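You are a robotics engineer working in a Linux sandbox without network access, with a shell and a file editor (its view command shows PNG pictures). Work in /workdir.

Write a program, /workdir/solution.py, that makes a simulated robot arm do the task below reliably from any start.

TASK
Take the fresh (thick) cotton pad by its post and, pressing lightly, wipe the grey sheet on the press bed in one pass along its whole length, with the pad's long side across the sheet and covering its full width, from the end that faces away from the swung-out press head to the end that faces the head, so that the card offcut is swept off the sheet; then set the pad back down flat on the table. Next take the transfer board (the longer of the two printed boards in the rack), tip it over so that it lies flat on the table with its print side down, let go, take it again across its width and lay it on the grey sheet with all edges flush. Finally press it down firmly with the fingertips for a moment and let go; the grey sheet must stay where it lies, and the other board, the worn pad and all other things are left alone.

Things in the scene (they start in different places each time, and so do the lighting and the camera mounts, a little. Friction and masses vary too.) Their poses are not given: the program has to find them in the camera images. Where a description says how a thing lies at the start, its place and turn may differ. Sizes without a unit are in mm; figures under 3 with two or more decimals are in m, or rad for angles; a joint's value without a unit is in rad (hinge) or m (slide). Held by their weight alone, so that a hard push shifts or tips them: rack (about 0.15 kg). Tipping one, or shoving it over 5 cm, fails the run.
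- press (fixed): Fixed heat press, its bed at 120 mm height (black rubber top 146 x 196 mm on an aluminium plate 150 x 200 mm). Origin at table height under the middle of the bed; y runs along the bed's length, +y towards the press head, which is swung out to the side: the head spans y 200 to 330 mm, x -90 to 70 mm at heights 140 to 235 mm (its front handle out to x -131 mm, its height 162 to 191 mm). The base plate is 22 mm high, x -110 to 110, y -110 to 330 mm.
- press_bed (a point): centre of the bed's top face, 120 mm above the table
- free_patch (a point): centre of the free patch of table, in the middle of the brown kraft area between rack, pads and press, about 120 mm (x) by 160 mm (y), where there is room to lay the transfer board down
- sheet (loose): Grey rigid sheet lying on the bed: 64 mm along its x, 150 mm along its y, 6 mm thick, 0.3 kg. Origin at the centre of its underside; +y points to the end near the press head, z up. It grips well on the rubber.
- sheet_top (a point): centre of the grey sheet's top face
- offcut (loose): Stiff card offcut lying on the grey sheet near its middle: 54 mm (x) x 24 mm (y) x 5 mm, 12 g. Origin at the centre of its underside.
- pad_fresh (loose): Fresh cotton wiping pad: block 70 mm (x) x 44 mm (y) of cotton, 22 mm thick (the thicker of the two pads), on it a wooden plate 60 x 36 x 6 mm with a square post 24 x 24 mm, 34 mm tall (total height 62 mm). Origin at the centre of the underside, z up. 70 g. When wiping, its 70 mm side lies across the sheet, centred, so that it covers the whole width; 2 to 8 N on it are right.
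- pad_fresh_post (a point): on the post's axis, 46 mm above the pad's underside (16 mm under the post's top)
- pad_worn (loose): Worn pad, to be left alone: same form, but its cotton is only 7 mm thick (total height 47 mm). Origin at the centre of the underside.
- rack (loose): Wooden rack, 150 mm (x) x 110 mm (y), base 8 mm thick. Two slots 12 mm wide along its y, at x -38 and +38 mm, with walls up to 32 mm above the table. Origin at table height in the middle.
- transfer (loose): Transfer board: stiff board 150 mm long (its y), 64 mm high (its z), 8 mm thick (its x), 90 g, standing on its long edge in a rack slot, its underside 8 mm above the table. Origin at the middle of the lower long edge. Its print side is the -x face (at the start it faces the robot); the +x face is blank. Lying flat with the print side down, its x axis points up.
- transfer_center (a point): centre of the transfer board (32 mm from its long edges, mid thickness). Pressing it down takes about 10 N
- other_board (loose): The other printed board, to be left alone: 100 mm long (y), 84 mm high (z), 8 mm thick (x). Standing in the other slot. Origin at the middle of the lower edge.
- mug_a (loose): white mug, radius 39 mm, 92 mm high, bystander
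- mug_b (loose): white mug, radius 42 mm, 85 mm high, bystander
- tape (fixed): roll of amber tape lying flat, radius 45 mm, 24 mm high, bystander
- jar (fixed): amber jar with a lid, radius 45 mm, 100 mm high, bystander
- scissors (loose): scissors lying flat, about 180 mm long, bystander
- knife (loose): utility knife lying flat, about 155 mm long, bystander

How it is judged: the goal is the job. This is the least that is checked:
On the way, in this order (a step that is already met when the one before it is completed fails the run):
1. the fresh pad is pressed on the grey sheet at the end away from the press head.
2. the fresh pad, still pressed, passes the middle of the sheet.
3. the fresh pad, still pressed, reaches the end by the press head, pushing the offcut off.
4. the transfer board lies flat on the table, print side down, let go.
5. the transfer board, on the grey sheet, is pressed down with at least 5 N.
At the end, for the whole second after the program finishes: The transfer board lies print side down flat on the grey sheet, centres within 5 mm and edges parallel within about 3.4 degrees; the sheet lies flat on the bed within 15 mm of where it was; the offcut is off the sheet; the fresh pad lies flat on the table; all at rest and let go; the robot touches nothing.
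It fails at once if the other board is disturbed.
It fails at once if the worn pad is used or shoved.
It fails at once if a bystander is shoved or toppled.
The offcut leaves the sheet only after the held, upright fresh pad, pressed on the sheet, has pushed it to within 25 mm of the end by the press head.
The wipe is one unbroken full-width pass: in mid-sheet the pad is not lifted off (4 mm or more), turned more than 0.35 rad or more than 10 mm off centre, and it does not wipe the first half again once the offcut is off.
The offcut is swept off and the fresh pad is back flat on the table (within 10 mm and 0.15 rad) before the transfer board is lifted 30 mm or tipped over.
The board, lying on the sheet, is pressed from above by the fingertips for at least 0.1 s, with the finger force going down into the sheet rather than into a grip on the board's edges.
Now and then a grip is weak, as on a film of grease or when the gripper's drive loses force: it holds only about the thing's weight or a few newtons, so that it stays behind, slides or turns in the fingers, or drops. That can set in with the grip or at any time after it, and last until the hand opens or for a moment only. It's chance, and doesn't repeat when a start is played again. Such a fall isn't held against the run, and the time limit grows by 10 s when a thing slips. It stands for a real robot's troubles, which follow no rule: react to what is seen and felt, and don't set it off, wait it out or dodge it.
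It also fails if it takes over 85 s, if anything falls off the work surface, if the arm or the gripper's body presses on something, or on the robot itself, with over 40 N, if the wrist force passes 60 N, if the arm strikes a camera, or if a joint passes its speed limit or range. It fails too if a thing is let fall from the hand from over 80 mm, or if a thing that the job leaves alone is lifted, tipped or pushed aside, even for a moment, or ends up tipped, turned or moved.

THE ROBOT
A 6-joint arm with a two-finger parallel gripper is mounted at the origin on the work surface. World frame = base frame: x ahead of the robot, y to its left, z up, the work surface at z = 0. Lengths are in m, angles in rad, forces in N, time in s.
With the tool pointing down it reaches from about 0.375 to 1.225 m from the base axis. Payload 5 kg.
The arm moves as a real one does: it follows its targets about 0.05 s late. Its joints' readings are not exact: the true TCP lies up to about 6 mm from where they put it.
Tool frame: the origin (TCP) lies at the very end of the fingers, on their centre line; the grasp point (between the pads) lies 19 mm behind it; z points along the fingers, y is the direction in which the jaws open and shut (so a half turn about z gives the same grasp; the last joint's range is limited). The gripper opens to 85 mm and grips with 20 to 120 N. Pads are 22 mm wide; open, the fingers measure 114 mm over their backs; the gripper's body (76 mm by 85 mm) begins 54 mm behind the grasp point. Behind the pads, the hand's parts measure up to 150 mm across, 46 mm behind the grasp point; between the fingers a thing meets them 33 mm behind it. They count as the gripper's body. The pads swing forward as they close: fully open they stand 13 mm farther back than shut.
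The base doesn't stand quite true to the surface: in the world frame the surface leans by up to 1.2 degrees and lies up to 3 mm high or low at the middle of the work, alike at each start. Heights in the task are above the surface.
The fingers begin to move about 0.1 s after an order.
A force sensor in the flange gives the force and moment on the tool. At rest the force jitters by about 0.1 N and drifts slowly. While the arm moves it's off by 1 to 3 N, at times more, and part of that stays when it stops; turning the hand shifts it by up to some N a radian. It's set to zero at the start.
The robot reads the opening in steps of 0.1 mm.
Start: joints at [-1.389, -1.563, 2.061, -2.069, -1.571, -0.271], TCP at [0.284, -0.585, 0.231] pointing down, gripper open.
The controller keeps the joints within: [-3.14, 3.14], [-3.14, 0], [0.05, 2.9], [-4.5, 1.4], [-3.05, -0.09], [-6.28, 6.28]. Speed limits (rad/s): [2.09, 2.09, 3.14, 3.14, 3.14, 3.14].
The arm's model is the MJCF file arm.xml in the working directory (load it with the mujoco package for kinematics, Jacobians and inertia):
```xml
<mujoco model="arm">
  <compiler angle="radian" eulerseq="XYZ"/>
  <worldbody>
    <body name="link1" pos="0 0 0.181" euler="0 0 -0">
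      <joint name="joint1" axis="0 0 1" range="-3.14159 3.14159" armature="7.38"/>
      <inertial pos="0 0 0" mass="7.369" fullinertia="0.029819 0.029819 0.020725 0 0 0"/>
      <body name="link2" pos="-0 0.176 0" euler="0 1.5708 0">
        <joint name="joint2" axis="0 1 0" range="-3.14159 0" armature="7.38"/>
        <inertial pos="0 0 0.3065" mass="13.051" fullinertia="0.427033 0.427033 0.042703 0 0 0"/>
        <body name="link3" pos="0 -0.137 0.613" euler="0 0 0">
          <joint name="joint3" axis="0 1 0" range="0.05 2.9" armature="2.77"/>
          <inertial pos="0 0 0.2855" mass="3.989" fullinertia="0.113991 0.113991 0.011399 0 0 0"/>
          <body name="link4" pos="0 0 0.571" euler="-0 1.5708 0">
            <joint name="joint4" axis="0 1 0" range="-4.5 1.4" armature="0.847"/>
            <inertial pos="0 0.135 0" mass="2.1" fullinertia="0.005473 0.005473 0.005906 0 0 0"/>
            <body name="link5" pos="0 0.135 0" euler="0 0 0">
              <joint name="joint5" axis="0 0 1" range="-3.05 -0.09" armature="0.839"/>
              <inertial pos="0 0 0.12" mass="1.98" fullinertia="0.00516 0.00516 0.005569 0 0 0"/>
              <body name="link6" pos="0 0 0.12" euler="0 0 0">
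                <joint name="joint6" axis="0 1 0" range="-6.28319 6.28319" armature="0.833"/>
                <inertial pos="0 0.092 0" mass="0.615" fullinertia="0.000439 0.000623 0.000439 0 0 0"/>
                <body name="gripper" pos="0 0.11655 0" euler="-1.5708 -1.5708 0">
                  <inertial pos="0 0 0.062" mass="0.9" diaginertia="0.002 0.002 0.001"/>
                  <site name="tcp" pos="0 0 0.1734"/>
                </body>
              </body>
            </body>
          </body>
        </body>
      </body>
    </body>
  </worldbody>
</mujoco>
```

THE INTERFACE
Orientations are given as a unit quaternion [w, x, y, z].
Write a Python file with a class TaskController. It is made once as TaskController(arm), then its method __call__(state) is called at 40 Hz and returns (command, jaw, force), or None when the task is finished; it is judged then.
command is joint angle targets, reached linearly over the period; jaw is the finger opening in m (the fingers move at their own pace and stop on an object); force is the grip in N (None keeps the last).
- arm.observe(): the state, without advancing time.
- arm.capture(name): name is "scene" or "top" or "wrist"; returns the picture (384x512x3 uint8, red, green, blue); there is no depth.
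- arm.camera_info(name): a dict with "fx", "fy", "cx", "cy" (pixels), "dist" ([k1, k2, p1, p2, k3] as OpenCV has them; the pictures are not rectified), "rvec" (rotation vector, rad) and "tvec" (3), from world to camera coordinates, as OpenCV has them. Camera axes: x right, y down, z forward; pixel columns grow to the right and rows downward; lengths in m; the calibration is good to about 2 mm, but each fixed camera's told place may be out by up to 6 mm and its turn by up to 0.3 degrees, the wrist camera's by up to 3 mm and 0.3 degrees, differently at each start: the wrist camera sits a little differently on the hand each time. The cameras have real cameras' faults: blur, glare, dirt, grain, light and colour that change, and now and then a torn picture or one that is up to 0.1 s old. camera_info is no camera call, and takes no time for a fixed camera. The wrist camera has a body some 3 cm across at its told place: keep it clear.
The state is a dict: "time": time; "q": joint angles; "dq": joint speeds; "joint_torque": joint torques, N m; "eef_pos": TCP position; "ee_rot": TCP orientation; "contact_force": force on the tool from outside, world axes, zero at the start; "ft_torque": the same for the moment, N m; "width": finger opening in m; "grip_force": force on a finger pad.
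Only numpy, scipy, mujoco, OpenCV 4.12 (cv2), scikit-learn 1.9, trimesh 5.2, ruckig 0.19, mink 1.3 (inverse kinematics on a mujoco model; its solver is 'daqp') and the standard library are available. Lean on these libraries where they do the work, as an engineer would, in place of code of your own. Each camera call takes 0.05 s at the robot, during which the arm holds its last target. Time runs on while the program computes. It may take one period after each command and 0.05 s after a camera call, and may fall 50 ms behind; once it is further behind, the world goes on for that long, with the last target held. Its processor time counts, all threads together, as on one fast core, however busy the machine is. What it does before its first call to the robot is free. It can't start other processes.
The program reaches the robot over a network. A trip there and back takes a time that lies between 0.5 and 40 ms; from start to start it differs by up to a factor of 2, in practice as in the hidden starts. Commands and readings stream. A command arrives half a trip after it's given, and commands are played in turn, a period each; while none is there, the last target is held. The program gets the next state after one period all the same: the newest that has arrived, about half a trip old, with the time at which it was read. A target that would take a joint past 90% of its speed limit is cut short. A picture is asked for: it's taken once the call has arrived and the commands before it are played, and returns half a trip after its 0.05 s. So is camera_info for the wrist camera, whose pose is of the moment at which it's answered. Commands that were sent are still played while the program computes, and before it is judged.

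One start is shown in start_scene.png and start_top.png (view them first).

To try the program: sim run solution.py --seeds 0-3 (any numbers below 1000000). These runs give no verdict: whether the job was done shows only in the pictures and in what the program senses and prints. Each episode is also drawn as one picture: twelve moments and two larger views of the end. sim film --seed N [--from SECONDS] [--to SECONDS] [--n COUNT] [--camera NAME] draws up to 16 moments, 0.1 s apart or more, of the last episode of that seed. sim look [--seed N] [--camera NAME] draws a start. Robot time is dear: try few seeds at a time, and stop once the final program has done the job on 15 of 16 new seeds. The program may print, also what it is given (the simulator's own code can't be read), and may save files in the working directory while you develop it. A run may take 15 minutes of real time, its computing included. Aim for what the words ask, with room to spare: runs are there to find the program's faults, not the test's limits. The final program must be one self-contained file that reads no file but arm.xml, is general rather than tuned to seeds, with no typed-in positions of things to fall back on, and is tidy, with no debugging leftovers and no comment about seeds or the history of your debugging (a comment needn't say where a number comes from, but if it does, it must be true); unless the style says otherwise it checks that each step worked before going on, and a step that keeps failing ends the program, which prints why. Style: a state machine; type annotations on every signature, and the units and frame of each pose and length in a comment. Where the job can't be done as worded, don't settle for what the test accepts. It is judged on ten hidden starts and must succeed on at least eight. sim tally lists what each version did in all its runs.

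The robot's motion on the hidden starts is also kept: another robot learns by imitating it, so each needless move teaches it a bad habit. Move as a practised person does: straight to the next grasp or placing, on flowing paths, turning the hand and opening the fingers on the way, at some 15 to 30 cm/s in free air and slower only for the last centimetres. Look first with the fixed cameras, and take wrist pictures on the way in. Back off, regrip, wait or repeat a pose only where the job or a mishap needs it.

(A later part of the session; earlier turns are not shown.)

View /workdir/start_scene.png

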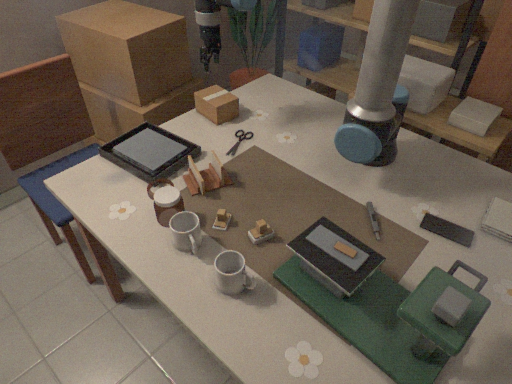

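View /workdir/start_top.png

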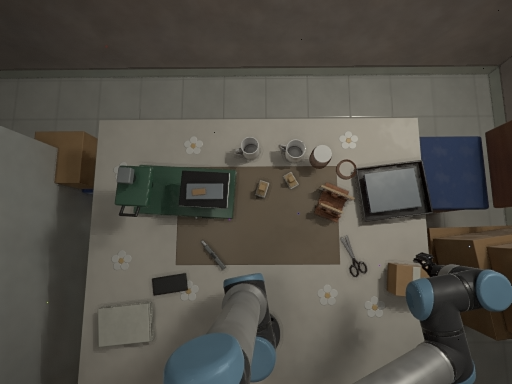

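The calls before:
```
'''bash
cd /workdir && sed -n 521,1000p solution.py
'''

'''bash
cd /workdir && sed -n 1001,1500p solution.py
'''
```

```text
    matches = [Match(0.0, pose(*near[:2]))]
    for level, ground in ((0.0, KRAFT), (BASE_TOP, GREEN), (SHEET_TOP, RUBBER)):
        lookalike = replace(model, ground=ground)
        rough = [match for rest in rests
                 for match in search(lookalike, views, pose(*near[:2], level) @ rest, 0.2, turns, 0.006, 4)
                 if abs(support_height(match.pose[:3, 3], things) - level) < 0.025
                 and not covers(things["worn pad"], match.pose[:3, 3], 0.01)]
        for match in sorted(rough, key=lambda m: -m.score)[:6]:
            guess = pose(z=support_height(match.pose[:3, 3], things) - level) @ match.pose
            found = search(lookalike, views, guess, 0.012, fan(8, 8), 0.003)[0]
            found.score -= 0.7 * max(search(lookalike, earlier, found.pose, 0.009, [0.0], 0.003)[0].score, 0.0)
            matches.append(found)
    return best(matches)


def triangulate_pad(views: Sequence[View], guess: Array) -> tuple[Match, float]:
    """The pad in the top view, and the height (m) that the two views give its underside."""
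    top, scene = (best(search(replace(PAD, ground=ground), [view], guess, 0.022, fan(10, 5), 0.002)[0]
                       for ground in (KRAFT, CLOTH)) for view in views)
    slants = [(guess[:2, 3] - view.eye[:2]) / view.eye[Z] for view in views]
    parallax = slants[1] - slants[0]
    return top, float((scene.pose - top.pose)[:2, 3] @ parallax / (parallax @ parallax))


def rack_with_boards(views: Sequence[View], guess: Array, bias: float) -> dict[str, Placed]:
    """The rack near the pose `guess` and the board in each slot, their x axes away from the robot.

    The boards are taken to be the other way round only if that scores more than `bias` better.
    """
    kept, swapped = (search(FULL_RACK, views, guess, 0.015, turn + fan(6, 3), 0.003)[0] for turn in (0, np.pi))
    rack = swapped.pose if swapped.score > kept.score + bias else kept.pose
    yaw = nearest(yaw_of(rack), np.arctan2(rack[Y, 3], rack[X, 3]) / 2, np.pi)
    return {"rack": (RACK, rack),
            "board": (UPRIGHT_BOARD, pose(*apply(rack, [-SLOT_OFFSET, 0, SLOT_FLOOR]), yaw)),
            "other board": (OTHER_BOARD, pose(*apply(rack, [SLOT_OFFSET, 0, SLOT_FLOOR]), yaw))}


def survey(views: Sequence[View]) -> dict[str, Placed] | None:
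    """Everything that matters, from the top and scene views; None if something is missing."""
    centre = pose(*WORK_CENTRE)
    press = search(PRESS, views, centre, WORK_REACH, fan(175, 10), 0.014)[0]
    press = search(PRESS, views, press.pose, 0.025, fan(8, 2), 0.006)[0]
    sheet = search(SHEET, views, press.pose @ pose(z=BED_TOP), 0.03, fan(15, 3), 0.003)[0]
    rack = search(FULL_RACK, views, centre, WORK_REACH, fan(174, 12), 0.008)[0]
    things = {"press": (PRESS, press.pose), "sheet": (SHEET, sheet.pose), **rack_with_boards(views, rack.pose, 0.0)}
    pads = [triangulate_pad(views, match.pose) for match in pad_candidates(views, things.values())[:3]]
    pads = sorted(pads, key=lambda pad: -pad[0].score)[:2]
    if len(pads) < 2 or min(press.score, sheet.score, rack.score, pads[1][0].score) < 0.2:
        return None
    worn, fresh = sorted(pads, key=lambda pad: pad[1])
    things.update({"pad": (PAD, fresh[0].pose), "worn pad": (PAD, worn[0].pose)})
    far_side = pose(WORK_CENTRE[X] + WORK_REACH[X] / 2, WORK_CENTRE[Y])
    for name, model, count in (("jar", JAR, 1), ("mug", MUG, 2)):
        rough = [match for match in search(model, views, far_side, WORK_REACH, [0.0], 0.005, 10)
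                 if not any(covers(thing, match.pose[:3, 3], 0.03) for thing in things.values())]
        fine = sorted((search(model, views, match.pose, 0.02, [0.0], 0.004)[0] for match in rough[:count + 3]),
                      key=lambda match: -match.score)
        things.update({f"{name} {k}": (model, match.pose) for k, match in enumerate(fine[:count])})
    return things


# ---------------------------------------------------------------- planning

class Relief:
    """Height of the known things over the table, each widened by `margin` (m)."""
    CELL = 0.005  # m
    ORIGIN = np.array([0.0, -0.8])  # m, table frame: cell [0, 0]
    SHAPE = (240, 320)

    def __init__(self, things: Iterable[Placed], margin: float = SIDE_MARGIN) -> None:
        heights = np.zeros(self.SHAPE, np.float32)
        solids = [apply(frame, part.corners) for model, frame in things for part in model.parts]
        for corners in sorted(solids, key=lambda c: c[:, Z].max()):
            outline = cv2.convexHull(np.stack(self.cells(corners)[::-1], axis=1).astype(np.int32))
            cv2.fillConvexPoly(heights, outline, float(corners[:, Z].max()))
        width = 2 * round(margin / self.CELL) + 1
        self.heights = cv2.dilate(heights, cv2.getStructuringElement(cv2.MORPH_ELLIPSE, (width, width)))

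    def cells(self, points: Array) -> tuple[Array, Array]:
        i, j = (np.clip(np.rint((points[..., k] - self.ORIGIN[k]) / self.CELL).astype(int), 0, self.SHAPE[k] - 1)
                for k in (X, Y))
        return i, j

    def floor(self, stances: Array, body: Array) -> Array:
        """Lowest TCP height (m) at each stance that keeps `body` (tool-frame points) clear."""
        arms = body @ attitude(stances).as_matrix().transpose(0, 2, 1)
        return (self.heights[self.cells(arms + stances[:, None, :3])] - arms[..., Z]).max(axis=1) + TOP_MARGIN

    def room(self, points: Array) -> Array:
        """Sideways distance (m) from table-frame points (..., n, 3) to whatever reaches their height."""
        room = np.full(points.shape[:-2], np.inf)
        heights = points.reshape(-1, *points.shape[-2:])[0, :, Z]
        tiers = np.maximum(np.floor((heights - 0.004) / 0.015), 0) * 0.015
        for tier in np.unique(tiers[tiers < 0.24]):
            free = (self.heights <= tier).astype(np.uint8)
            distance = cv2.distanceTransform(free, cv2.DIST_L2, 3) - cv2.distanceTransform(1 - free, cv2.DIST_L2, 3)
            room = np.minimum(room, distance[self.cells(points[..., tiers == tier, :])].min(axis=-1) * self.CELL)
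        return room


def elbow_span(stances: Array) -> Array:
    """Distance (m) from the shoulder to the first wrist joint at each stance (lengths of arm.xml)."""
    pointing = attitude(stances).apply([0, 0, 1])
    wrist = stances[:, :3] - 0.290 * pointing
    radius = np.maximum(np.linalg.norm(wrist[:, :2], axis=1), 0.175)
    heading = np.arctan2(wrist[:, Y], wrist[:, X]) - np.arcsin(0.174 / radius)
    axis = np.c_[-np.sin(heading), np.cos(heading), np.zeros_like(heading)]
    link = np.cross(pointing, axis)
    link /= np.linalg.norm(link, axis=1, keepdims=True)
    return np.linalg.norm(wrist - 0.174 * axis - 0.120 * link - [0, 0, 0.181], axis=1)


@dataclass
class Tipping:
    grasp_yaw: float  # rad, hand's yaw when it takes the upright board
    release: Array  # stance with the leaning board's lower edge on the table
    lying: Array  # pose in which the board will come to lie


def plan_tipping(things: dict[str, Placed], top: View, hand_yaw: float) -> Tipping | None:
    """Where on the free table, which way and how steeply to lean the board before letting go."""
    board, sheet = things["board"][1], things["sheet"][1]
    relief = Relief(thing for name, thing in things.items() if name != "board")
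    middle = np.mean([things[name][1][:2, 3] for name in ("rack", "press", "pad", "worn pad")], axis=0)
    cell, half = 0.005, 60
    seen = np.linalg.norm(detail(*top.rectify(pose(*middle), (half, half), cell)), axis=2)
    clutter = cv2.blur((seen > 0.9).astype(np.float32), (25, 25))  # flat things, edge of the kraft
    cells = np.mgrid[-42:13:3, -30:31:3].reshape(2, -1).T
    spots = middle + cells * cell
    spot_cost = 4 * np.linalg.norm(spots - middle, axis=1) + 10 * clutter[tuple((cells + half).T)]
    falls = np.arange(24) * np.pi / 12  # heading in which the board's top edge falls
    open_hand = hull_points(gripper_parts(WIDE_OPENING) + GRIPPER_BODY)
    camera = hull_points([CAMERA_BODY])
    leaning_hand = np.vstack([open_hand, camera, camera * [-1, -1, 1]])
    plans = []
    for lean, lean_cost in ((0.7, 0.0), (0.45, 1.0)):
        # With the board's middle at the origin and falling towards +y:
        tcp = [0, EDGE_HOLD * np.sin(lean) - 0.036, EDGE_HOLD * np.cos(lean) + BOARD_THICKNESS / 2 * np.sin(lean)]
        body = np.vstack([apply(tool_pose(stance(*tcp, 0, -lean)), leaning_hand),
                          apply(tool_pose(stance(0, 0, 0, 0)), open_hand),
                          hull_points([box(150, 64, 0, 8)])])
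        body = body[body[:, Z] < 0.14]
        body = body[np.unique(np.floor(body / 0.022), axis=0, return_index=True)[1]]
        turned = np.array([apply(pose(yaw=fall - np.pi / 2), body) for fall in falls])
        room = relief.room(turned[:, None] + np.c_[spots, np.zeros(len(spots))][:, None])
        for fall, gap in zip(falls, room):
            places = apply(pose(yaw=fall - np.pi / 2), tcp) + np.c_[spots, np.zeros(len(spots))]
            span = np.minimum(elbow_span(np.c_[places, np.tile([fall - np.pi / 2, 0, -lean], (len(spots), 1))]),
                              elbow_span(np.c_[spots, np.zeros((len(spots), 4))]))
            cost = spot_cost + lean_cost + 60 * np.maximum(0.02 - gap, 0) + 20 * np.maximum(0.3 - span, 0)
            cost[(gap <= 0) | (span < 0.262)] = np.inf
            k = int(cost.argmin())
            for side in (-1, 1):  # the camera may be at either end of the board
                grasp = nearest(yaw_of(board) + side * np.pi / 2, hand_yaw)
                yaw = nearest(fall - side * np.pi / 2, grasp)
                last = nearest(yaw_of(sheet) + np.pi / 2, yaw)
                if np.isfinite(cost[k]) and max(abs(grasp), abs(yaw), abs(last)) < Motion.YAW_LIMIT:
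                    turning = 0.3 * abs(grasp - hand_yaw) + 0.5 * abs(yaw - grasp) + 0.3 * abs(last - yaw)
                    plan = Tipping(grasp, stance(*places[k], yaw, -side * lean), pose(*spots[k], 0, yaw - np.pi / 2))
                    plans.append((cost[k] + turning, plan))
    return min(plans, key=lambda plan: plan[0])[1] if plans else None


def stroke(change: Array, speed: float) -> Array:
    """Per-period stance steps of a jerk-limited, rest-to-rest move by `change` (speed in m/s)."""
    tilt = np.linalg.norm(change[PITCH:])
    size = np.maximum([np.linalg.norm(change[:3]), abs(change[YAW]) + tilt / 2, tilt], 1e-5)
    request = ruckig.InputParameter(1)
    request.target_position = [1.0]
    request.max_velocity = [min([speed, 1.6, 0.9] / size)]
    request.max_acceleration = [min([1.0, 5.0, 3.0] / size)]
    request.max_jerk = [min([7.0, 35.0, 20.0] / size)]
    trajectory = ruckig.Trajectory(1)
    ruckig.Ruckig(1).calculate(request, trajectory)
    times = np.linspace(0, trajectory.duration, int(trajectory.duration / PERIOD) + 2)
    return np.diff([trajectory.at_time(t)[0][0] for t in times])[:, None] * change


def upwards(distance: float) -> Array:
    return stance(0, 0, distance, 0)


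def forwards(hand: Array, distance: float) -> Array:
    """Change of stance that moves the hand by `distance` (m) along its fingers."""
    return stance(*distance * tool_pose(hand)[:3, Z], 0)


class Motion:
    """The commanded stance, the overlapping strokes still to be played, and their joint angles."""
    YAW_LIMIT = 4.7  # rad; keeps the last joint well inside its range

    def __init__(self, joints: Array, tool: Array) -> None:
        self._arm = mink.Configuration(mujoco.MjModel.from_xml_path("arm.xml"), joints)
        self._task = mink.FrameTask("tcp", "site", position_cost=1.0, orientation_cost=1.0)
        self.now = stance_of(tool, joints[0] - joints[5])
        self.ahead = np.zeros((0, 6))

    @property
    def goal(self) -> Array:
        return self.now + self.ahead.sum(axis=0)

    def add(self, steps: Array, delay: int = 0) -> None:
        """Lay stance steps over those already queued, starting `delay` periods from now."""
        self.ahead = np.pad(self.ahead, ((0, max(delay + len(steps) - len(self.ahead), 0)), (0, 0)))
        self.ahead[delay:delay + len(steps)] += steps

    def brake(self, periods: int) -> None:
        self.ahead = self.ahead[:1].sum(axis=0) * np.linspace(1, 0, periods + 1)[1:, None]

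    def dive(self, goal: Array, speed: float = LIFT_SPEED) -> None:
        """Queue a descent to the stance `goal`, lining up during its first part."""
        change = goal - self.goal
        change[YAW] = nearest(change[YAW], 0.0)
        sideways, down = stroke(change - upwards(change[Z]), TRAVEL_SPEED), stroke(upwards(change[Z]), speed)
        self.add(sideways)
        self.add(down, max(len(sideways) - 2 * len(down) // 3, 0))

    def hop(self, goal: Array, relief: Relief, body: Array, lift: float) -> None:
        """Queue a move to the stance `goal`, arched just enough for `body` (tool-frame points)
        and going straight up for its first `lift` (m)."""
        start, goal = self.goal, goal.copy()
        goal[YAW] = nearest(goal[YAW], np.clip(start[YAW], np.pi - self.YAW_LIMIT, self.YAW_LIMIT - np.pi))
        change = goal - start

        def route(steps: Array) -> tuple[Array, Array]:
            path = start + steps.cumsum(axis=0)
            away = np.minimum(*(np.abs(path - end) @ [1, 1, 0, 0.08, 0.08, 0.08] for end in (start, goal)))
            lowest = np.where(away > 0.001, relief.floor(path, body), -np.inf)
            first = np.argmax(away > 0.001)
            lowest[first] = max(lowest[first], start[Z] + lift if lift else -np.inf)
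            return path[:, Z], lowest

        direct = stroke(change, TRAVEL_SPEED)
        if np.all(np.greater_equal(*route(direct))):
            self.add(direct)
            return
        across = stroke(change - upwards(change[Z]), TRAVEL_SPEED)
        floor = route(across)[1] - start[Z] - 1e-6
        apex = max(floor.max() + 0.004, 0.0, change[Z])
        up, down = stroke(upwards(apex), LIFT_SPEED), stroke(upwards(change[Z] - apex), LIFT_SPEED)
        ticks = np.arange(len(across))

        def height(steps: Array, lead: int) -> Array:
            return np.r_[0, steps[:, Z].cumsum()][np.clip(ticks + lead + 1, 0, len(steps))]

        wait = next(n for n in range(len(up) + 1) if np.all(height(up, n) >= floor))
        fall = next(n for n in range(max(len(across) - len(down), len(up) - wait - 6), len(across) + len(up) + 1)
                    if np.all(height(up, wait) + height(down, -n) >= floor))
        self.add(up)
        self.add(across, wait)
        self.add(down, max(wait + fall, 0))

    def advance(self) -> Array | None:
        """Play one period; returns the joint targets (rad), or None if the arm cannot follow."""
        self.now, self.ahead = self.now + self.ahead[:1].sum(axis=0), self.ahead[1:]
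        self._task.set_target(mink.SE3.from_matrix(WORLD_FROM_TABLE @ tool_pose(self.now)))
        for _ in range(2):
            self._arm.integrate_inplace(mink.solve_ik(self._arm, [self._task], 1.0, "daqp", 1e-9), 1.0)
        return self._arm.q.copy() if np.linalg.norm(self._task.compute_error(self._arm)) < 0.004 else None


# ---------------------------------------------------------------- the task

class Step(Enum):
    SURVEY = "survey"
    TAKE_PAD = "take_pad"
    SET_PAD_ON_SHEET = "set_pad_on_sheet"
    WIPE = "wipe"
    RETURN_PAD = "return_pad"
    TAKE_BOARD = "take_board"
    TIP_BOARD = "tip_board"
    RETAKE_BOARD = "retake_board"
    TURN_BOARD = "turn_board"
    REST_BOARD = "rest_board"
    LAY_BOARD = "lay_board"
    PRESS_BOARD = "press_board"
    FIND_PAD = "find_pad"
    RIGHT_PAD = "right_pad"
    FIND_BOARD = "find_board"
    DONE = "done"


class Setback(Exception):
    """A step did not work; the machine goes on with `remedy`."""

    def __init__(self, reason: str, remedy: Step) -> None:
        super().__init__(reason)
        self.remedy = remedy


@dataclass
class Hold:
    name: str
    model: Model
    pose: Array  # of the thing, in the tool frame
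    width: float  # m, finger opening on it
    remedy: Step  # what to do if it is lost
    doubt: float = DOUBT  # m, how much lower it may hang than `pose` says


class TaskController:
    """State machine: each step is a generator that yields every period and returns the next step."""
    MAX_SETBACKS = 3  # per step
    CLEAR, SEEN = 0.75, 0.45  # shares of an outline: no second picture needed; least that is trusted

    def __init__(self, arm: Any) -> None:
        self.arm = arm
        self.state = arm.observe()
        self.motion = Motion(self.state["q"], self.tool())
        self.lens = arm.camera_info("wrist")
        self.camera_from_tool = extrinsics(self.lens) @ self.tool()
        self.height_error = 0.0  # m by which the wrist camera sees things too high
        self.opening, self.grip = FULL_OPENING, GRIP_FORCE  # m and N, as ordered
        self.forces: deque[float] = deque(maxlen=40)  # N, recent upward force on the tool
        self.unloaded = 0.0  # N, its reading just before the last touch
        self.slack_periods = 0  # for how long the pressing force has been missing
        self.misses = 0  # wrist looks in a row that found nothing
        self.things: dict[str, Placed] = {}
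        self.surveyed: list[View] = []  # top and scene views of the undisturbed table
        self.hold: Hold | None = None
        self.pad_home: Array | None = None  # pose in which the fresh pad stood
        self.offcut_rear = 0.0  # m, sheet frame: y of the offcut's near end
        self.tipping: Tipping | None = None
        self.pass_begun = self.wiped = self.tipped = self.rested = False
        self.setbacks: Counter[Step] = Counter()
        self.step = Step.SURVEY
        self.machine = self.run()

    def __call__(self, state: dict[str, Any]) -> tuple[Array, float, float] | None:
        self.state = state
        self.forces.append(float(TABLE_FROM_WORLD[Z, :3] @ state["contact_force"]))
        try:
            next(self.machine)
        except StopIteration:
            return None
        joints = self.motion.advance()
        if joints is None:
            print(f"giving up in {self.step.value}: the path leaves the arm's reach")
            return None
        return joints, self.opening, self.grip

    def run(self) -> Ticks:
        while self.step is not Step.DONE:
            try:
                self.step = yield from getattr(self, self.step.value)()
            except Setback as setback:
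                print(f"{self.state['time']:.1f} s, {self.step.value}: {setback}")
                self.setbacks[self.step] += 1
                self.motion.brake(8)
                while len(self.motion.ahead):
                    yield
                if self.setbacks[self.step] > self.MAX_SETBACKS or setback.remedy is Step.DONE:
                    print(f"giving up in {self.step.value}: {setback}")
                    return
                self.step = setback.remedy
        print(f"done after {self.state['time']:.1f} s")

    # ------------------------------------------------------------ sensing

    def tool(self) -> Array:
        """Measured pose of the tool."""
        turn = Rotation.from_quat(self.state["ee_rot"], scalar_first=True)
        return TABLE_FROM_WORLD @ rigid(turn, self.state["eef_pos"])

    def where(self, name: str) -> Array:
        return self.things[name][1]

    def last_place(self, name: str) -> Array:
        """Pose of a thing if it rests flat where it was last put or taken from."""
        x, y, z = self.where(name)[:3, 3]
        support = support_height(np.array([x, y, z]), self.things)
        return pose(x, y, support if support < z + 0.01 else 0.0, yaw_of(self.where(name)))

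    def fixed_views(self) -> list[View]:
        lenses = {name: self.arm.camera_info(name) for name in ("top", "scene")}
        return [View(self.arm.capture(name), lens, extrinsics(lens)) for name, lens in lenses.items()]

    def wrist_view(self) -> View:
        """A wrist picture with the gripper masked; the hand must be at rest."""
        image = self.arm.capture("wrist")
        tool = tool_pose(self.motion.now)
        view = View(image, self.lens, self.camera_from_tool @ np.linalg.inv(tool))
        return view.without(gripper_parts(self.state["width"]), tool)

    def look(self, find: Callable[[View], Match], clear: float = CLEAR) -> Generator[None, None, tuple[View, Match]]:
        """Finish the queued motion and apply `find` to a wrist view; to a second one if in doubt."""
        yield from self.play()
        yield from self.pause(0.1)  # the arm lags, and the picture may be old
        view = self.wrist_view()
        found = find(view)
        if found.score < clear:
            yield from self.tick()
            second = self.wrist_view()
            view, found = max((view, found), (second, find(second)), key=lambda result: result[1].score)
        self.misses = self.misses + 1 if found.score < 0.3 else 0
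        return view, found

    def viewing_height(self, height: float) -> float:
        """`height` (m), raised after each fruitless look to get a different picture."""
        return height + 0.015 * min(self.misses, 3)

    def sees_offcut(self, view: View) -> bool:
        """Whether the offcut shows on the sheet, beside the held pad."""
        beside = view.without(PAD.parts, tool_pose(self.motion.now) @ self.hold.pose)
        return offcut_rear(beside, self.where("sheet")) is not None

    def see_hold(self, view: View) -> Match:
        """The held thing in a wrist view; if it is not clear, where it is believed to be."""
        believed = tool_pose(self.motion.now) @ self.hold.pose
        tilt = 0.004 if self.hold.model is PAD else 0.02
        for sag in (0.0, 0.01, 0.02):  # m that it may have slid down
            found = measure_thing(self.hold.model, view, pose(z=-sag) @ believed, 0.012, 0, 0.005, tilt)
            if found.score >= self.CLEAR:
                return found
        return Match(0.0, believed)

    def update_hold(self, found: Match) -> None:
        """Take over how the held thing is seen to sit in the hand."""
        if found.score < self.CLEAR:
            return
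        hold, seen = self.hold, np.linalg.inv(tool_pose(self.motion.now)) @ found.pose  # tool frame
        slide = deeper = seen[Z, 3] + self.height_error - hold.pose[Z, 3]
        if hold.model is PAD:
            # Its size gives its depth only roughly. An error there moves it along the line of
            # sight, 1 in x for 3 in z, whereas a true slide goes straight down.
            slide = max(min(deeper, deeper + 3 * (seen[X, 3] - hold.pose[X, 3])), 0.0)
            seen[X, 3] += (deeper - slide * (slide > DOUBT)) / 3
        self.note("slide", deeper, slide, seen[X, 3] - hold.pose[X, 3])
        hold.pose[:2, 3] = seen[:2, 3]
        if slide > DOUBT:
            hold.pose[Z, 3] += slide
            hold.doubt = 2 * DOUBT
        if seen[:3, Z] @ hold.pose[:3, Z] < np.cos(0.05):  # it has turned in the fingers
            hold.pose[:3, :3], hold.doubt = seen[:3, :3], 3 * DOUBT

    def look_at_sheet(self) -> Generator[None, None, tuple[View, Array]]:
        """Measure the held thing and the sheet in one wrist view, so that the camera's errors
        cancel. Returns that view, the held thing masked, and the sheet's pose in it."""
        held: dict[View, Match] = {}

        def find(view: View) -> Match:
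            held[view] = self.see_hold(view)
            return measure(SHEET, view.without(self.hold.model.parts, held[view].pose), self.where("sheet"), 0.02, 3)

        view, found = yield from self.look(find)
        if found.score < self.SEEN:
            raise Setback("the sheet is not seen", self.step)
        self.things["sheet"] = (SHEET, pose(*found.pose[:2, 3], BED_TOP, yaw_of(found.pose)))
        self.height_error = found.pose[Z, 3] - BED_TOP
        self.update_hold(held[view])
        return view.without(self.hold.model.parts, held[view].pose), found.pose

    # ------------------------------------------------------------ acting

    def lost(self, how: str) -> Setback:
        return Setback(f"the {self.hold.name} {how}", self.hold.remedy)

    def tick(self) -> Ticks:
        """Let one period pass, feeling whether the held thing is still there."""
        yield
        if self.hold and self.state["width"] < self.hold.width - 0.003:
            raise self.lost("slipped from the fingers")

    def pause(self, seconds: float) -> Ticks:
        for _ in range(round(seconds / PERIOD)):
            yield from self.tick()

    def play(self, left: int = 0) -> Ticks:
        """Play the queued motion until `left` periods of it remain."""
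        while len(self.motion.ahead) > left:
            yield from self.tick()

    def rise(self, distance: float) -> None:
        self.motion.add(stroke(upwards(distance), LIFT_SPEED))

    def hand_points(self) -> Array:
        """Points around the hand (m, tool frame)."""
        return hull_points(gripper_parts(max(self.state["width"], self.opening)) + GRIPPER_BODY + [CAMERA_BODY])

    def reachable(self, hand: Array, name: str, allowance: float = 0.002) -> bool:
```

```text
        """Whether the arm can take the stance `hand`, with no thing but `name` reaching more
        than `allowance` (m) into the hand's way."""
        relief = Relief((thing for other, thing in self.things.items() if other != name), 0.005)
        lowest = relief.floor(hand[None], self.hand_points())[0] - TOP_MARGIN
        return bool(lowest < hand[Z] + allowance and elbow_span(hand[None])[0] > 0.255)

    def travel(self, goal: Array, lift: float = 0.0) -> None:
        """Queue a move to the stance `goal` that clears all things, first rising by `lift` (m)."""
        body = self.hand_points()
        if self.hold:
            body = np.vstack([body, apply(self.hold.pose, hull_points(self.hold.model.parts))])
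        others = (thing for name, thing in self.things.items() if not self.hold or name != self.hold.name)
        self.motion.hop(goal, Relief(others), body, lift)

    def approach(self, goal: Array, distance: float) -> None:
        """Queue a move to the stance `goal` whose last `distance` (m) runs along the fingers."""
        self.travel(goal - forwards(goal, distance))
        self.motion.add(stroke(forwards(goal, distance), 0.08), max(len(self.motion.ahead) - 4, 0))

    def carrying(self, target: Array) -> Array:
        """Stance that brings the held thing to the pose `target`."""
        return stance_of(target @ np.linalg.inv(self.hold.pose), self.motion.now[YAW])

    def over_sheet(self, along: float, above: float, reverse: bool) -> Array:
        """Stance with the held thing square over the sheet, at y = `along` (m, sheet frame) and
        `above` (m) its top; `reverse` turns it end for end."""
        return self.carrying(self.where("sheet") @ pose(0, along, SHEET_TOP - BED_TOP + above, np.pi * reverse))

    def touch(self, depth: float, speed: float) -> Generator[None, None, bool]:
        """Finish the queued descent and creep on, at `speed` (m/s) and by at most `depth` (m),
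        until something is felt. Returns whether it was; the hand then rests lightly on it."""
        lowest = self.motion.goal[Z] - depth
        while self.motion.now[Z] > lowest or len(self.motion.ahead):
            slow = len(self.motion.ahead) <= 4
            if slow:
                self.motion.add(upwards(-speed * PERIOD)[None])
            yield from self.tick()
            if self.motion.now[Z] > lowest + depth - 0.0005:
                self.unloaded = float(np.median(self.forces))
            if self.forces[-1] - self.unloaded > (2.6 if slow else 8.0):
                self.motion.brake(0)
                self.motion.now[Z] = self.tool()[Z, 3] - 0.0001
                return True
        return False

    def lean_on(self, force: float) -> Generator[None, None, float]:
        """One period of pressing down with `force` (N); returns the force felt."""
        felt = self.forces[-1] - self.unloaded
        self.slack_periods = self.slack_periods + 1 if felt < 0.6 * force else 0
        speed = 0.00035 * (felt - force) - 0.0002 * max(self.slack_periods - 8, 0)  # m/s, upwards
        self.motion.add(upwards(np.clip(speed, -0.003, 0.003) * PERIOD)[None])
        yield from self.tick()
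        return felt

    def grasp(self, name: str, width: float, remedy: Step) -> Ticks:
        """Shut the fingers, as the queued motion ends, on a thing `width` (m) across."""
        yield from self.play(2)
        self.opening, self.grip = 0.0, GRIP_FORCE
        widths = deque([1.0] * 3, maxlen=3)
        for period in range(60):
            yield
            widths.append(self.state["width"])
            if widths[0] - widths[-1] < 0.0005 and period > (7 if self.state["grip_force"] > GRIP_FORCE / 2 else 16):
                break
        if abs(widths[-1] - width + 0.0005) > 0.003:
            self.opening = max(NARROW_OPENING, min(widths[-1] + 0.014, FULL_OPENING))
            yield from self.pause(0.35)
            raise Setback(f"the fingers shut to {1000 * widths[-1]:.0f} mm, not on the {name}", remedy)
        model, frame = self.things[name]
        self.hold = Hold(name, model, np.linalg.inv(tool_pose(self.motion.goal)) @ frame, widths[-1], remedy)

    def release(self, opening: float) -> Ticks:
        """Open towards `opening` (m); returns as soon as the fingers are off the thing."""
        hold, self.hold, self.opening = self.hold, None, opening
        self.things[hold.name] = (hold.model, tool_pose(self.motion.now) @ hold.pose)
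        for _ in range(40):
            yield
            if self.state["width"] > hold.width + 0.002:
                return
        raise Setback("the fingers do not open", Step.DONE)

    # ------------------------------------------------------------ steps with the pad

    def survey(self) -> Ticks:
        views = self.fixed_views()
        things = survey(views)
        yield
        if things is None:
            raise Setback("the press, the sheet, the rack or a pad is not seen", Step.SURVEY)
        self.things, self.surveyed = things, views
        self.offcut_rear = offcut_rear(views[0], self.where("sheet")) or 0.0
        self.tipping = plan_tipping(things, views[0], self.pad_grasp_yaw())
        if self.tipping is None:
            raise Setback("no room to tip the board over", Step.SURVEY)
        return Step.TAKE_PAD

    def pad_grasp_yaw(self) -> float:
        """Hand's yaw (rad) for the pad's post. If there is room, the jaws take it fore and aft,
        so that a finger pushes the pad along the wipe."""
        pad = self.where("pad")
        natural = np.arctan2(pad[Y, 3], pad[X, 3]) if self.pad_home is None else self.motion.now[YAW]
        yaws = nearest(yaw_of(pad) + np.arange(4) * np.pi / 2, natural)
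        hand = hull_points(gripper_parts(NARROW_OPENING) + GRIPPER_BODY)
        relief = Relief(thing for name, thing in self.things.items() if name != "pad")
        room = relief.room(np.array([apply(tool_pose(stance(*pad[:2, 3], pad[Z, 3] + PAD_HOLD, yaw)), hand)
                                     for yaw in yaws]))
        return float(yaws[np.argmin(abs(yaws - natural) + [0, 4, 0, 4] + 600 * np.maximum(-room, 0))])

    def take_pad(self) -> Ticks:
        guess, yaw = self.where("pad"), self.pad_grasp_yaw()
        self.opening = NARROW_OPENING
        self.travel(stance(*guess[:2, 3], guess[Z, 3] + self.viewing_height(0.105), yaw))
        _, found = yield from self.look(lambda view: measure_thing(PAD, view, guess, 0.022, 9, rise=0.01))
        if found.score < self.SEEN:
            raise Setback("the pad is not seen standing", Step.FIND_PAD)
        pad = pose(*found.pose[:2, 3], guess[Z, 3], yaw_of(found.pose))
        self.note("padlook", found.score, *(found.pose - guess)[:3, 3])
        if self.pad_home is None:
            if found.score > 0.9 and found.pose[Z, 3] < -0.6 * COTTON_WEAR:
                self.things["pad"], self.things["worn pad"] = self.things["worn pad"], self.things["pad"]
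                raise Setback("this pad is the thin one", Step.TAKE_PAD)
            self.pad_home = pad
            self.correct_survey((pad - guess)[:2, 3])
        self.things["pad"] = (PAD, pad)
        self.motion.dive(stance(*pad[:2, 3], pad[Z, 3] + PAD_HOLD, nearest(yaw_of(pad), yaw, np.pi / 2)))
        yield from self.grasp("pad", POST_WIDTH, Step.FIND_PAD)
        if self.wiped:
            return Step.RETURN_PAD
        lane = np.linalg.inv(self.where("sheet")) @ pad  # sheet frame
        if self.pass_begun and abs(lane[X, 3]) < 0.01 and abs(lane[Y, 3]) < 0.075 and lane[Z, 3] > 0:
            self.unloaded = float(np.median(self.forces))
            return Step.WIPE  # the pass goes on from where the pad stayed behind
        return Step.SET_PAD_ON_SHEET

    def correct_survey(self, shift: Array) -> None:
        """Move all that the top camera placed by `shift` (m, xy), its error as found at the pad."""
        self.things = {name: (model, pose(*shift) @ frame) for name, (model, frame) in self.things.items()}
        self.tipping.lying = pose(*shift) @ self.tipping.lying
        self.tipping.release[:2] += shift

    def set_pad_on_sheet(self) -> Ticks:
        if abs(self.hold.pose[X, X]) > 0.7:  # the camera looks across the sheet, from either side
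            reverse = abs(self.over_sheet(0, 0, False)[YAW] - self.motion.now[YAW]) > np.pi / 2
            viewpoint = self.over_sheet(-0.072, self.viewing_height(0.025), reverse)
        else:  # it looks along the sheet, and must lead
            reverse = self.hold.pose[X, Y] < 0
            viewpoint = self.over_sheet(-0.055, self.viewing_height(0.06), reverse)
        self.travel(viewpoint, lift=0.028)
        view, sheet = yield from self.look_at_sheet()
        self.note("offcut", self.offcut_rear, offcut_rear(view, sheet))
        rear = min(self.offcut_rear, offcut_rear(view, sheet) or 0.0)
        start = np.clip(rear - PAD_DEPTH / 2 - 0.005, -0.082, -0.064)  # over the end, short of the offcut
        self.motion.dive(self.over_sheet(start, self.hold.doubt, reverse))
        if not (yield from self.touch(self.hold.doubt + 0.012, 0.006)):
            raise self.lost("does not meet the sheet")
        if self.motion.now[Z] > SHEET_TOP + PAD_HOLD + 0.0035:
            raise self.lost("hangs low or askew in the fingers")
        self.note("pad", *self.motion.now[:2], self.motion.now[Z] - SHEET_TOP - PAD_HOLD, self.height_error, *self.hold.pose[:3, 3])
        return Step.WIPE

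    def wipe(self) -> Ticks:
        self.pass_begun = True
        sheet = self.where("sheet")
        pad = np.linalg.inv(sheet) @ tool_pose(self.motion.now) @ self.hold.pose  # sheet frame
        way = stance(*(sheet[:2, :2] @ ([0, 0.066] - pad[:2, 3])), 0, 0)
        shares = np.r_[0, stroke(way, WIPE_SPEED).cumsum(axis=0) @ way / (way @ way)]
        periods, phase, pace = np.arange(len(shares)), 0.0, 0.0
        for _ in range(len(shares) + 240):  # the pad only moves on while it is pressed
            felt = yield from self.lean_on(WIPE_FORCE)
            pace += np.clip(float(felt > (2.0 if pace > 0.5 else 3.5)) - pace, -0.12, 0.12)
            self.motion.add(np.diff(np.interp([phase, phase + pace], periods, shares))[:, None] * way)
            phase += pace
            if phase > len(shares) + 2:
                break
        else:
            raise self.lost("cannot be kept pressed on the sheet")
        view = self.wrist_view()
        slid = self.motion.now[Z] - SHEET_TOP - PAD_HOLD
        self.note("slid", slid)
        self.hold.pose[Z, 3], self.hold.doubt = self.motion.now[Z] - SHEET_TOP, DOUBT
        # A second pass on a clean sheet would spoil the job, so the scene camera must agree.
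        if self.sees_offcut(view) and self.sees_offcut(self.fixed_views()[1]):
            self.pass_begun = False
            raise Setback("the offcut is still on the sheet", Step.SET_PAD_ON_SHEET)
        self.wiped = True
        # The jaws centre the post, so the offset that was seen along them is the camera's own.
        self.camera_from_tool = self.camera_from_tool @ pose(y=self.hold.pose[Y, 3])
        self.hold.pose[Y, 3] = 0.0
        if abs(slid) > 0.0025 or self.state["grip_force"] < GRIP_FORCE / 2:
            print(f"{self.state['time']:.1f} s, wipe: the grip on the post is poor; gripping anew")
            yield from self.release(NARROW_OPENING)
            yield from self.pause(0.1)
            self.rise(SHEET_TOP + PAD_HOLD - self.motion.now[Z])
            yield from self.grasp("pad", POST_WIDTH, Step.FIND_PAD)
        return Step.RETURN_PAD

    def return_pad(self) -> Ticks:
        self.travel(self.carrying(pose(z=0.028) @ self.pad_home), lift=0.025)
        _, found = yield from self.look(self.see_hold)
        self.update_hold(found)
        self.motion.dive(self.carrying(pose(z=self.hold.doubt) @ self.pad_home))
        if not (yield from self.touch(self.hold.doubt + 0.007, 0.006)):
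            raise self.lost("does not meet the table")
        self.note("home", *self.motion.now[:2], self.motion.now[Z] - self.hold.pose[Z, 3])
        as_expected = abs(self.motion.now[Z] - self.hold.pose[Z, 3]) < 0.003
        yield from self.release(NARROW_OPENING)
        return Step.TAKE_BOARD if as_expected else Step.FIND_PAD

    def search_views(self, opening: float) -> Generator[None, None, list[View]]:
        """After a mishap: open to `opening` (m), get clear and look with all three cameras."""
        if self.hold and self.state["width"] > self.hold.width - 0.003:
            yield from self.release(opening)
            yield from self.pause(0.2)
        self.hold, self.opening = None, max(opening, self.opening)
        height = support_height(self.motion.now[:3], self.things) + 0.11 + 0.06 * self.setbacks[self.step]
        self.rise(max(height - self.motion.now[Z], 0.0))
        yield from self.play()
        yield from self.pause(0.3)  # a fallen thing must come to rest
        return [self.wrist_view(), *self.fixed_views()]

    def find_pad(self) -> Ticks:
        views = yield from self.search_views(NARROW_OPENING)
        last = self.last_place("pad")
        found = Match(0.0, last)
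        if self.things["pad"][0] is PAD:  # it may just have stayed behind
            found = measure_thing(PAD, views[0], last, 0.02, 9, rise=0.002)
        self.note("stayed", found.score)
        if found.score >= self.CLEAR:
            self.things["pad"] = (PAD, pose(*found.pose[:2, 3], last[Z, 3], yaw_of(found.pose)))
        else:
            scene = (views, self.surveyed, self.motion.now, self.things)
            standing = best([find_fallen(PAD, [pose()], fan(80, 20), *scene),
                             search(PAD, views, last if self.pad_home is None else self.pad_home, 0.03, fan(80, 20), 0.003)[0]])
            toppled = Match(0.0, last)
            if standing.score < 0.45:
                toppled = find_fallen(TOPPLED_PAD, TOPPLED_POSES, fan(170, 20), *scene)
            self.note("standing", standing.score, *standing.pose[:3, 3])
            self.note("toppled", toppled.score, *toppled.pose[:3, 3], toppled.pose[Z, Z])
            if max(standing.score, toppled.score) < 0.2:
                raise Setback("the pad is not found anywhere", Step.FIND_PAD)
            if toppled.score > standing.score:
                self.things["pad"] = (TOPPLED_PAD, toppled.pose)
                return Step.RIGHT_PAD
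            self.things["pad"] = (PAD, standing.pose)
        if self.wiped and np.linalg.norm((self.where("pad") - self.pad_home)[:3, 3]) < 0.006:
            return Step.TAKE_BOARD
        return Step.TAKE_PAD

    def toppled_grasps(self) -> list[Array]:
        """Reachable stances on the toppled pad's post, the hand leaning away from the cotton."""
        pad = self.where("pad")
        post, heading = apply(pad, [0, 0, 0.047]), np.arctan2(pad[Y, Z], pad[X, Z])
        hands = [np.array([*post, nearest(heading + np.pi * (side < 0), self.motion.now[YAW]), side * lean, 0.0])
                 for lean in (0.65, 0.45) for side in (1, -1)]
        hands = [hand + forwards(hand, 0.006) for hand in hands]
        return [hand for hand in hands if self.reachable(hand, "pad")]

    def right_pad(self) -> Ticks:
        """Take the toppled pad's post with the hand leaning one way, and set the pad down on the
        free patch with the hand leaning the other way, so that it sinks onto its cotton."""
        guess = self.where("pad")
        level = support_height(guess[:3, 3], self.things)
        heading = np.arctan2(guess[Y, Z], guess[X, Z])
        rests = [pose(*guess[:2, 3], level, heading - np.arctan2(rest[Y, Z], rest[X, Z])) @ rest for rest in TOPPLED_POSES]
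        self.travel(stance(*guess[:2, 3], level + 0.115, nearest(heading, self.motion.now[YAW], np.pi)))
        _, found = yield from self.look(
            lambda view: best(search(TOPPLED_PAD, [view], rest, 0.025, fan(16, 4), 0.002)[0] for rest in rests), 0.3)
        self.note("lying", found.score, *found.pose[:3, 3], found.pose[Z, Z])
        if found.score < 0.25:
            raise Setback("the toppled pad is not seen", Step.FIND_PAD)
        self.things["pad"] = (TOPPLED_PAD, found.pose)
        grasps = self.toppled_grasps()
        if not grasps:
            raise Setback("the toppled pad lies where the hand does not fit", Step.DONE)
        self.approach(grasps[0], 0.045)
        yield from self.grasp("pad", POST_WIDTH, Step.FIND_PAD)

        spot, lean = self.tipping.lying[:2, 3], -0.72 * np.sign(grasps[0][PITCH])
        hands = [np.array([*spot, 0.0, grasps[0][YAW] + turn, lean, 0.0]) for turn in sorted(fan(165, 15), key=abs)]
        lowest = apply(tool_pose(hands[0]) @ self.hold.pose, hull_points(PAD.parts))[:, Z].min()
        places = [hand + upwards(-lowest) for hand in hands]
        place = next((hand for hand in places if self.reachable(hand, "pad")), None)
        if place is None:
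            raise Setback("there is no room to stand the pad up", Step.DONE)
        self.travel(place + upwards(0.005), lift=0.03)
        yield from self.touch(0.02, 0.008)
        yield from self.release(NARROW_OPENING)
        yield from self.pause(0.3)
        self.motion.add(stroke(forwards(place, -0.04), 0.15))
        pad = self.where("pad")
        across = tool_pose(place)[:3, Y] @ pad[:3, :3]  # the pad's axis along the jaws keeps its heading
        yaw = place[YAW] + (np.pi / 2 if abs(across[X]) > 0.7 else 0.0)
        self.things["pad"] = (PAD, pose(*pad[:2, 3], 0.0, yaw))
        return Step.TAKE_PAD

    # ------------------------------------------------------------ steps with the board

    def take_board(self) -> Ticks:
        guess, yaw = self.where("board"), self.tipping.grasp_yaw

        def find(view: View) -> Match:
            self.things.update(rack_with_boards([view], self.where("rack"), 0.05))
            return fit_edges(UPRIGHT_BOARD, view, self.where("board"), 0.002, 0.004)

        self.opening = NARROW_OPENING
        self.travel(stance(*guess[:2, 3], self.viewing_height(0.115), yaw))
        _, found = yield from self.look(find, self.SEEN)
        self.note("rack", found.score, *(np.linalg.inv(guess) @ found.pose)[:3, 3])
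        if np.linalg.norm((self.where("board") - guess)[:2, 3]) > SLOT_OFFSET:
            raise Setback("the transfer board is in the other slot", Step.TAKE_BOARD)
        if found.score < 0.3:  # one of its long edges is often lost against the pale face
            raise Setback("the board is not seen standing", Step.FIND_BOARD)
        board = pose(*found.pose[:2, 3], guess[Z, 3], yaw_of(found.pose))
        self.things["board"] = (UPRIGHT_BOARD, board)
        yaw = nearest(yaw_of(board) + np.pi / 2, yaw, np.pi)
        self.motion.dive(stance(*board[:2, 3], board[Z, 3] + EDGE_HOLD, yaw))
        yield from self.grasp("board", BOARD_THICKNESS, Step.FIND_BOARD)
        return Step.TIP_BOARD

    def tip_board(self) -> Ticks:
        self.travel(self.tipping.release + upwards(self.hold.doubt))
        yield from self.touch(0.006, 0.008)
        self.note("tip", *self.motion.now[:2], self.motion.now[Z] - self.tipping.release[Z])
        if self.motion.now[Z] > self.tipping.release[Z] + 0.03:
            raise Setback("the board met something on its way", Step.TIP_BOARD)
        yield from self.release(WIDE_OPENING)
        # The board sinks with the lower finger, and slides off it as the hand draws back.
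        yield from self.pause(0.25)
        self.things["board"] = (FLAT_BOARD, self.tipping.lying)
        self.motion.add(stroke(forwards(self.motion.now, -0.02), 0.1))
        yield from self.play(6)
        return Step.RETAKE_BOARD

    def retake_board(self) -> Ticks:
        guess = self.where("board")
        model = replace(FLAT_BOARD, ground=RUBBER) if guess[Z, 3] > 0.1 else FLAT_BOARD
        yaw = nearest(yaw_of(guess) + np.pi / 2, self.motion.goal[YAW], np.pi)
        self.opening = WIDE_OPENING
        self.travel(stance(*guess[:2, 3], guess[Z, 3] + self.viewing_height(0.065), yaw))
        view, found = yield from self.look(lambda view: measure_lying(model, view, guess))
        is_sheet = np.linalg.norm((found.pose - self.where("sheet"))[:3, 3] - [0, 0, self.height_error - 0.002]) < 0.005
        if found.score < self.SEEN or is_sheet:
            raise Setback("the board is not seen lying flat", Step.FIND_BOARD)
        board = pose(z=-self.height_error) @ found.pose
        self.note("flat", found.score, *(board - guess)[:3, 3], np.arccos(board[Z, Z]))
        on_table = board[Z, 3] < 0.006 and board[Z, Z] > np.cos(0.06)
        if on_table:
            board = pose(*board[:2, 3], 0.0, yaw_of(board))
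        self.things["board"] = (FLAT_BOARD, board)
        if shows_print(view, found.pose):
            self.tipped = False
            if on_table and self.end_grasps(board):
                return Step.TURN_BOARD
            if self.rested:
                raise Setback("the board lies print side up, with no room to turn it over", Step.DONE)
        elif on_table:
            self.tipped = True
        quarter = nearest(np.pi / 2, yaw - yaw_of(board), np.pi)
        grip = stance_of(board @ tool_pose(stance(0, 0, FLAT_HOLD - finger_setback(BOARD_WIDTH), quarter)), yaw)
        if on_table and self.reachable(grip, "board", 0.008):
            self.motion.dive(np.r_[grip[:2], 0.0015 - finger_setback(WIDE_OPENING), grip[YAW:]])
            yield from self.feel_table(FLAT_HOLD)
        else:
            shifted = [grip + np.r_[shift * board[:3, Y], 0, 0, 0] for shift in (0, 0.02, -0.02, 0.04, -0.04)]
            grip = next((hand for hand in shifted if self.reachable(hand, "board", 0.008)), None)
            if grip is None:
                raise Setback("the board lies where the hand does not fit", Step.DONE)
            self.approach(grip + upwards(0.004), 0.02)
            if (yield from self.touch(0.0035, 0.005)):
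                self.rise(finger_setback(WIDE_OPENING) - finger_setback(BOARD_WIDTH) + 0.001)
        yield from self.grasp("board", BOARD_WIDTH, Step.FIND_BOARD)
        yield from self.draw_out()
        return Step.LAY_BOARD if self.tipped else Step.REST_BOARD

    def feel_table(self, gap: float) -> Ticks:
        """Touch the table with the open fingers, then rise so that their tips, which swing forward
        in shutting on the flat board, end `gap` (m) above it."""
        expected = self.motion.goal[Z] - 0.0015
        if not (yield from self.touch(0.007, 0.0035)):
            raise Setback("the fingertips do not find the table", Step.FIND_BOARD)
        self.note("table", *self.motion.now[:2], self.motion.now[Z] - expected)
        self.things["board"] = (FLAT_BOARD, pose(z=self.motion.now[Z] - expected) @ self.where("board"))
        swing = (finger_setback(WIDE_OPENING) - finger_setback(BOARD_WIDTH)) * np.cos(self.motion.now[PITCH])
        self.motion.now[Z] += 0.0005
        self.rise(swing + gap - 0.0005)

    def end_grasps(self, board: Array) -> list[Array]:
        """Reachable stances across an end of a board lying at the pose `board`, the hand leaning
        outwards and its open fingertips just above the table."""
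        hands = []
        for lean, side, end in product((0.75, 0.55), (-1, 1), (1, -1)):
            height = 0.0075 * np.sin(lean) + 0.0015 - finger_setback(WIDE_OPENING) * np.cos(lean)
            place = apply(board, [0, end * (0.060 - finger_setback(BOARD_WIDTH) * np.sin(lean)), height])
            hands.append(np.array([*place, nearest(yaw_of(board) + end * side * np.pi / 2, 0.0), side * lean, 0.0]))
        return [hand for hand in hands if self.reachable(hand, "board")]

    def turn_board(self) -> Ticks:
        """Turn a board that fell print side up end over end: stand it on its far end on the free
        patch, lean it past the upright and let it sink over."""
        grip = self.end_grasps(self.where("board"))[0]
        self.approach(grip, 0.03)
        yield from self.feel_table(0.0008)
        yield from self.grasp("board", BOARD_WIDTH, Step.FIND_BOARD)
        side, patch = np.sign(grip[PITCH]), self.tipping.lying
        far_end = np.sign(self.where("board")[:2, Y] @ (self.where("board")[:2, 3] - grip[:2]))
        foot = apply(self.hold.pose, [0, 0.075 * far_end, BOARD_THICKNESS])  # tool frame

        def standing(way: int, overturn: float) -> Array:
            """Stance with the board `overturn` (rad) past upright, falling along `way` * patch y."""
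            yaw = nearest(yaw_of(patch) - way * side * np.pi / 2, grip[YAW])
            hand = np.array([0, 0, 0, yaw, grip[PITCH] - side * (np.pi / 2 + overturn), 0.0])
            hand[:3] = apply(patch, [0, -0.075 * way, 0]) - apply(tool_pose(hand), foot)
            return hand

        ways = [way for way in (1, -1) if self.reachable(standing(way, 0.35), "board")]
        if not ways:
            yield from self.release(WIDE_OPENING)
            raise Setback("there is no room to turn the board over", Step.DONE)
        way = max(ways, key=lambda way: elbow_span(standing(way, 0.35)[None])[0])
        self.travel(standing(way, 0.12) + upwards(0.004), lift=0.03)
        yield from self.pause(0.125)
        self.grip = 2.5 * GRIP_FORCE  # off the table now; the board must not swing in the fingers
        yield from self.touch(0.012, 0.006)
        self.motion.add(stroke(standing(way, 0.35) - standing(way, 0.12) + upwards(0.001), 0.08))
        yield from self.play()
        yield from self.release(FULL_OPENING)
        yield from self.pause(0.4)
        self.things["board"] = (FLAT_BOARD, patch)
        return Step.FIND_BOARD

    def draw_out(self) -> Ticks:
        """If an end of the held board is under the press's bed, slide it out lengthwise."""
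        board, bed = self.where("board"), (BED, self.where("press"))
        if board[Z, 3] > BED_TOP / 2 or not covers(bed, board[:3, 3], 0.085):
            return
        away = board[:3, Y] * [1, 1, 0] * np.sign(board[:2, Y] @ (board - bed[1])[:2, 3])
        rim = apply(board, FLAT_BOARD.parts[0].rim(0.02)[:, :3])
        distance = next((d for d in np.arange(0, 0.1, 0.01) if not any(covers(bed, p + d * away, 0.008) for p in rim)), 0.1)
        if distance:
            self.rise(0.005)
            self.motion.add(stroke(np.r_[distance * away, 0, 0, 0], 0.1), 4)
            yield from self.play()

    def rest_board(self) -> Ticks:
        """Lay a fallen board on the free patch, if possible so that it could be turned over there."""
        relief = Relief(thing for name, thing in self.things.items() if name != "board")
        turns = sorted(fan(165, 15), key=lambda turn: abs(yaw_of(np.linalg.inv(self.where("board")) @ pose(yaw=turn))))
        places = [place for place in (pose(*self.tipping.lying[:3, 3], turn) for turn in turns)
                  if relief.room(apply(place, hull_points(FLAT_BOARD.parts))[None])[0] > 0
                  and self.reachable(self.carrying(place), "board", 0.008)] + [self.tipping.lying]
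        place = next((place for place in places if self.end_grasps(place)), places[0])
        self.travel(self.carrying(pose(z=0.004) @ place), lift=0.015)
        yield from self.touch(0.008, 0.006)
        yield from self.release(WIDE_OPENING)
        self.things["board"], self.rested = (FLAT_BOARD, place), True
        return Step.RETAKE_BOARD

    def lay_board(self) -> Ticks:
        reverse = self.hold.pose[X, Y] < 0  # the camera leads, to see the far ends of board and sheet
        self.travel(self.over_sheet(-0.035, self.viewing_height(0.025), reverse))
        yield from self.look_at_sheet()
        self.motion.dive(self.over_sheet(0, self.hold.doubt, reverse))
        expected = self.motion.goal[Z] - self.hold.doubt
        yield from self.touch(self.hold.doubt + 0.002, 0.006)
        self.note("lay", self.motion.now[Z] - expected, self.height_error, *self.hold.pose[:3, 3])
        yield from self.release(BOARD_WIDTH + 0.008)
        return Step.PRESS_BOARD

    def press_board(self) -> Ticks:
        sheet, top = self.where("sheet"), SHEET_TOP + BOARD_THICKNESS
        above = stance(*sheet[:2, 3], max(top + 0.0025, self.motion.now[Z]), self.motion.now[YAW])
        self.motion.add(stroke(above - self.motion.now, LIFT_SPEED))
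        yield from self.play(4)
        self.opening = 0.004
        yield from self.pause(0.4)
        if not (yield from self.touch(above[Z] - top + 0.004, 0.007)):
            raise Setback("the board is not felt on the sheet", Step.FIND_BOARD)
        self.note("press", *self.motion.now[:2], self.motion.now[Z] - top)
        firm = 0
        for _ in range(120):
            firm += (yield from self.lean_on(PRESS_FORCE)) > PRESS_FORCE - 2
            if firm * PERIOD > 0.4:
                break
        else:
            raise Setback("the press does not get firm", Step.FIND_BOARD)

        def flush(view: View) -> Match:
            found = measure(replace(FLAT_BOARD, ground=RUBBER), view, pose(z=SHEET_TOP - BED_TOP) @ sheet, 0.015, 3)
            error = np.linalg.inv(sheet) @ found.pose  # sheet frame
            self.note("final", *error[:3, 3], yaw_of(error))
            return Match(found.score * (np.linalg.norm(error[:2, 3]) < 0.0032 and abs(yaw_of(error)) < 0.035), error)

        self.rise(0.05)
        _, found = yield from self.look(flush)
        if found.score < self.SEEN:
            raise Setback("the board is not flush with the sheet", Step.FIND_BOARD)
        return Step.DONE

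    def find_board(self) -> Ticks:
        model = self.things["board"][0]
```

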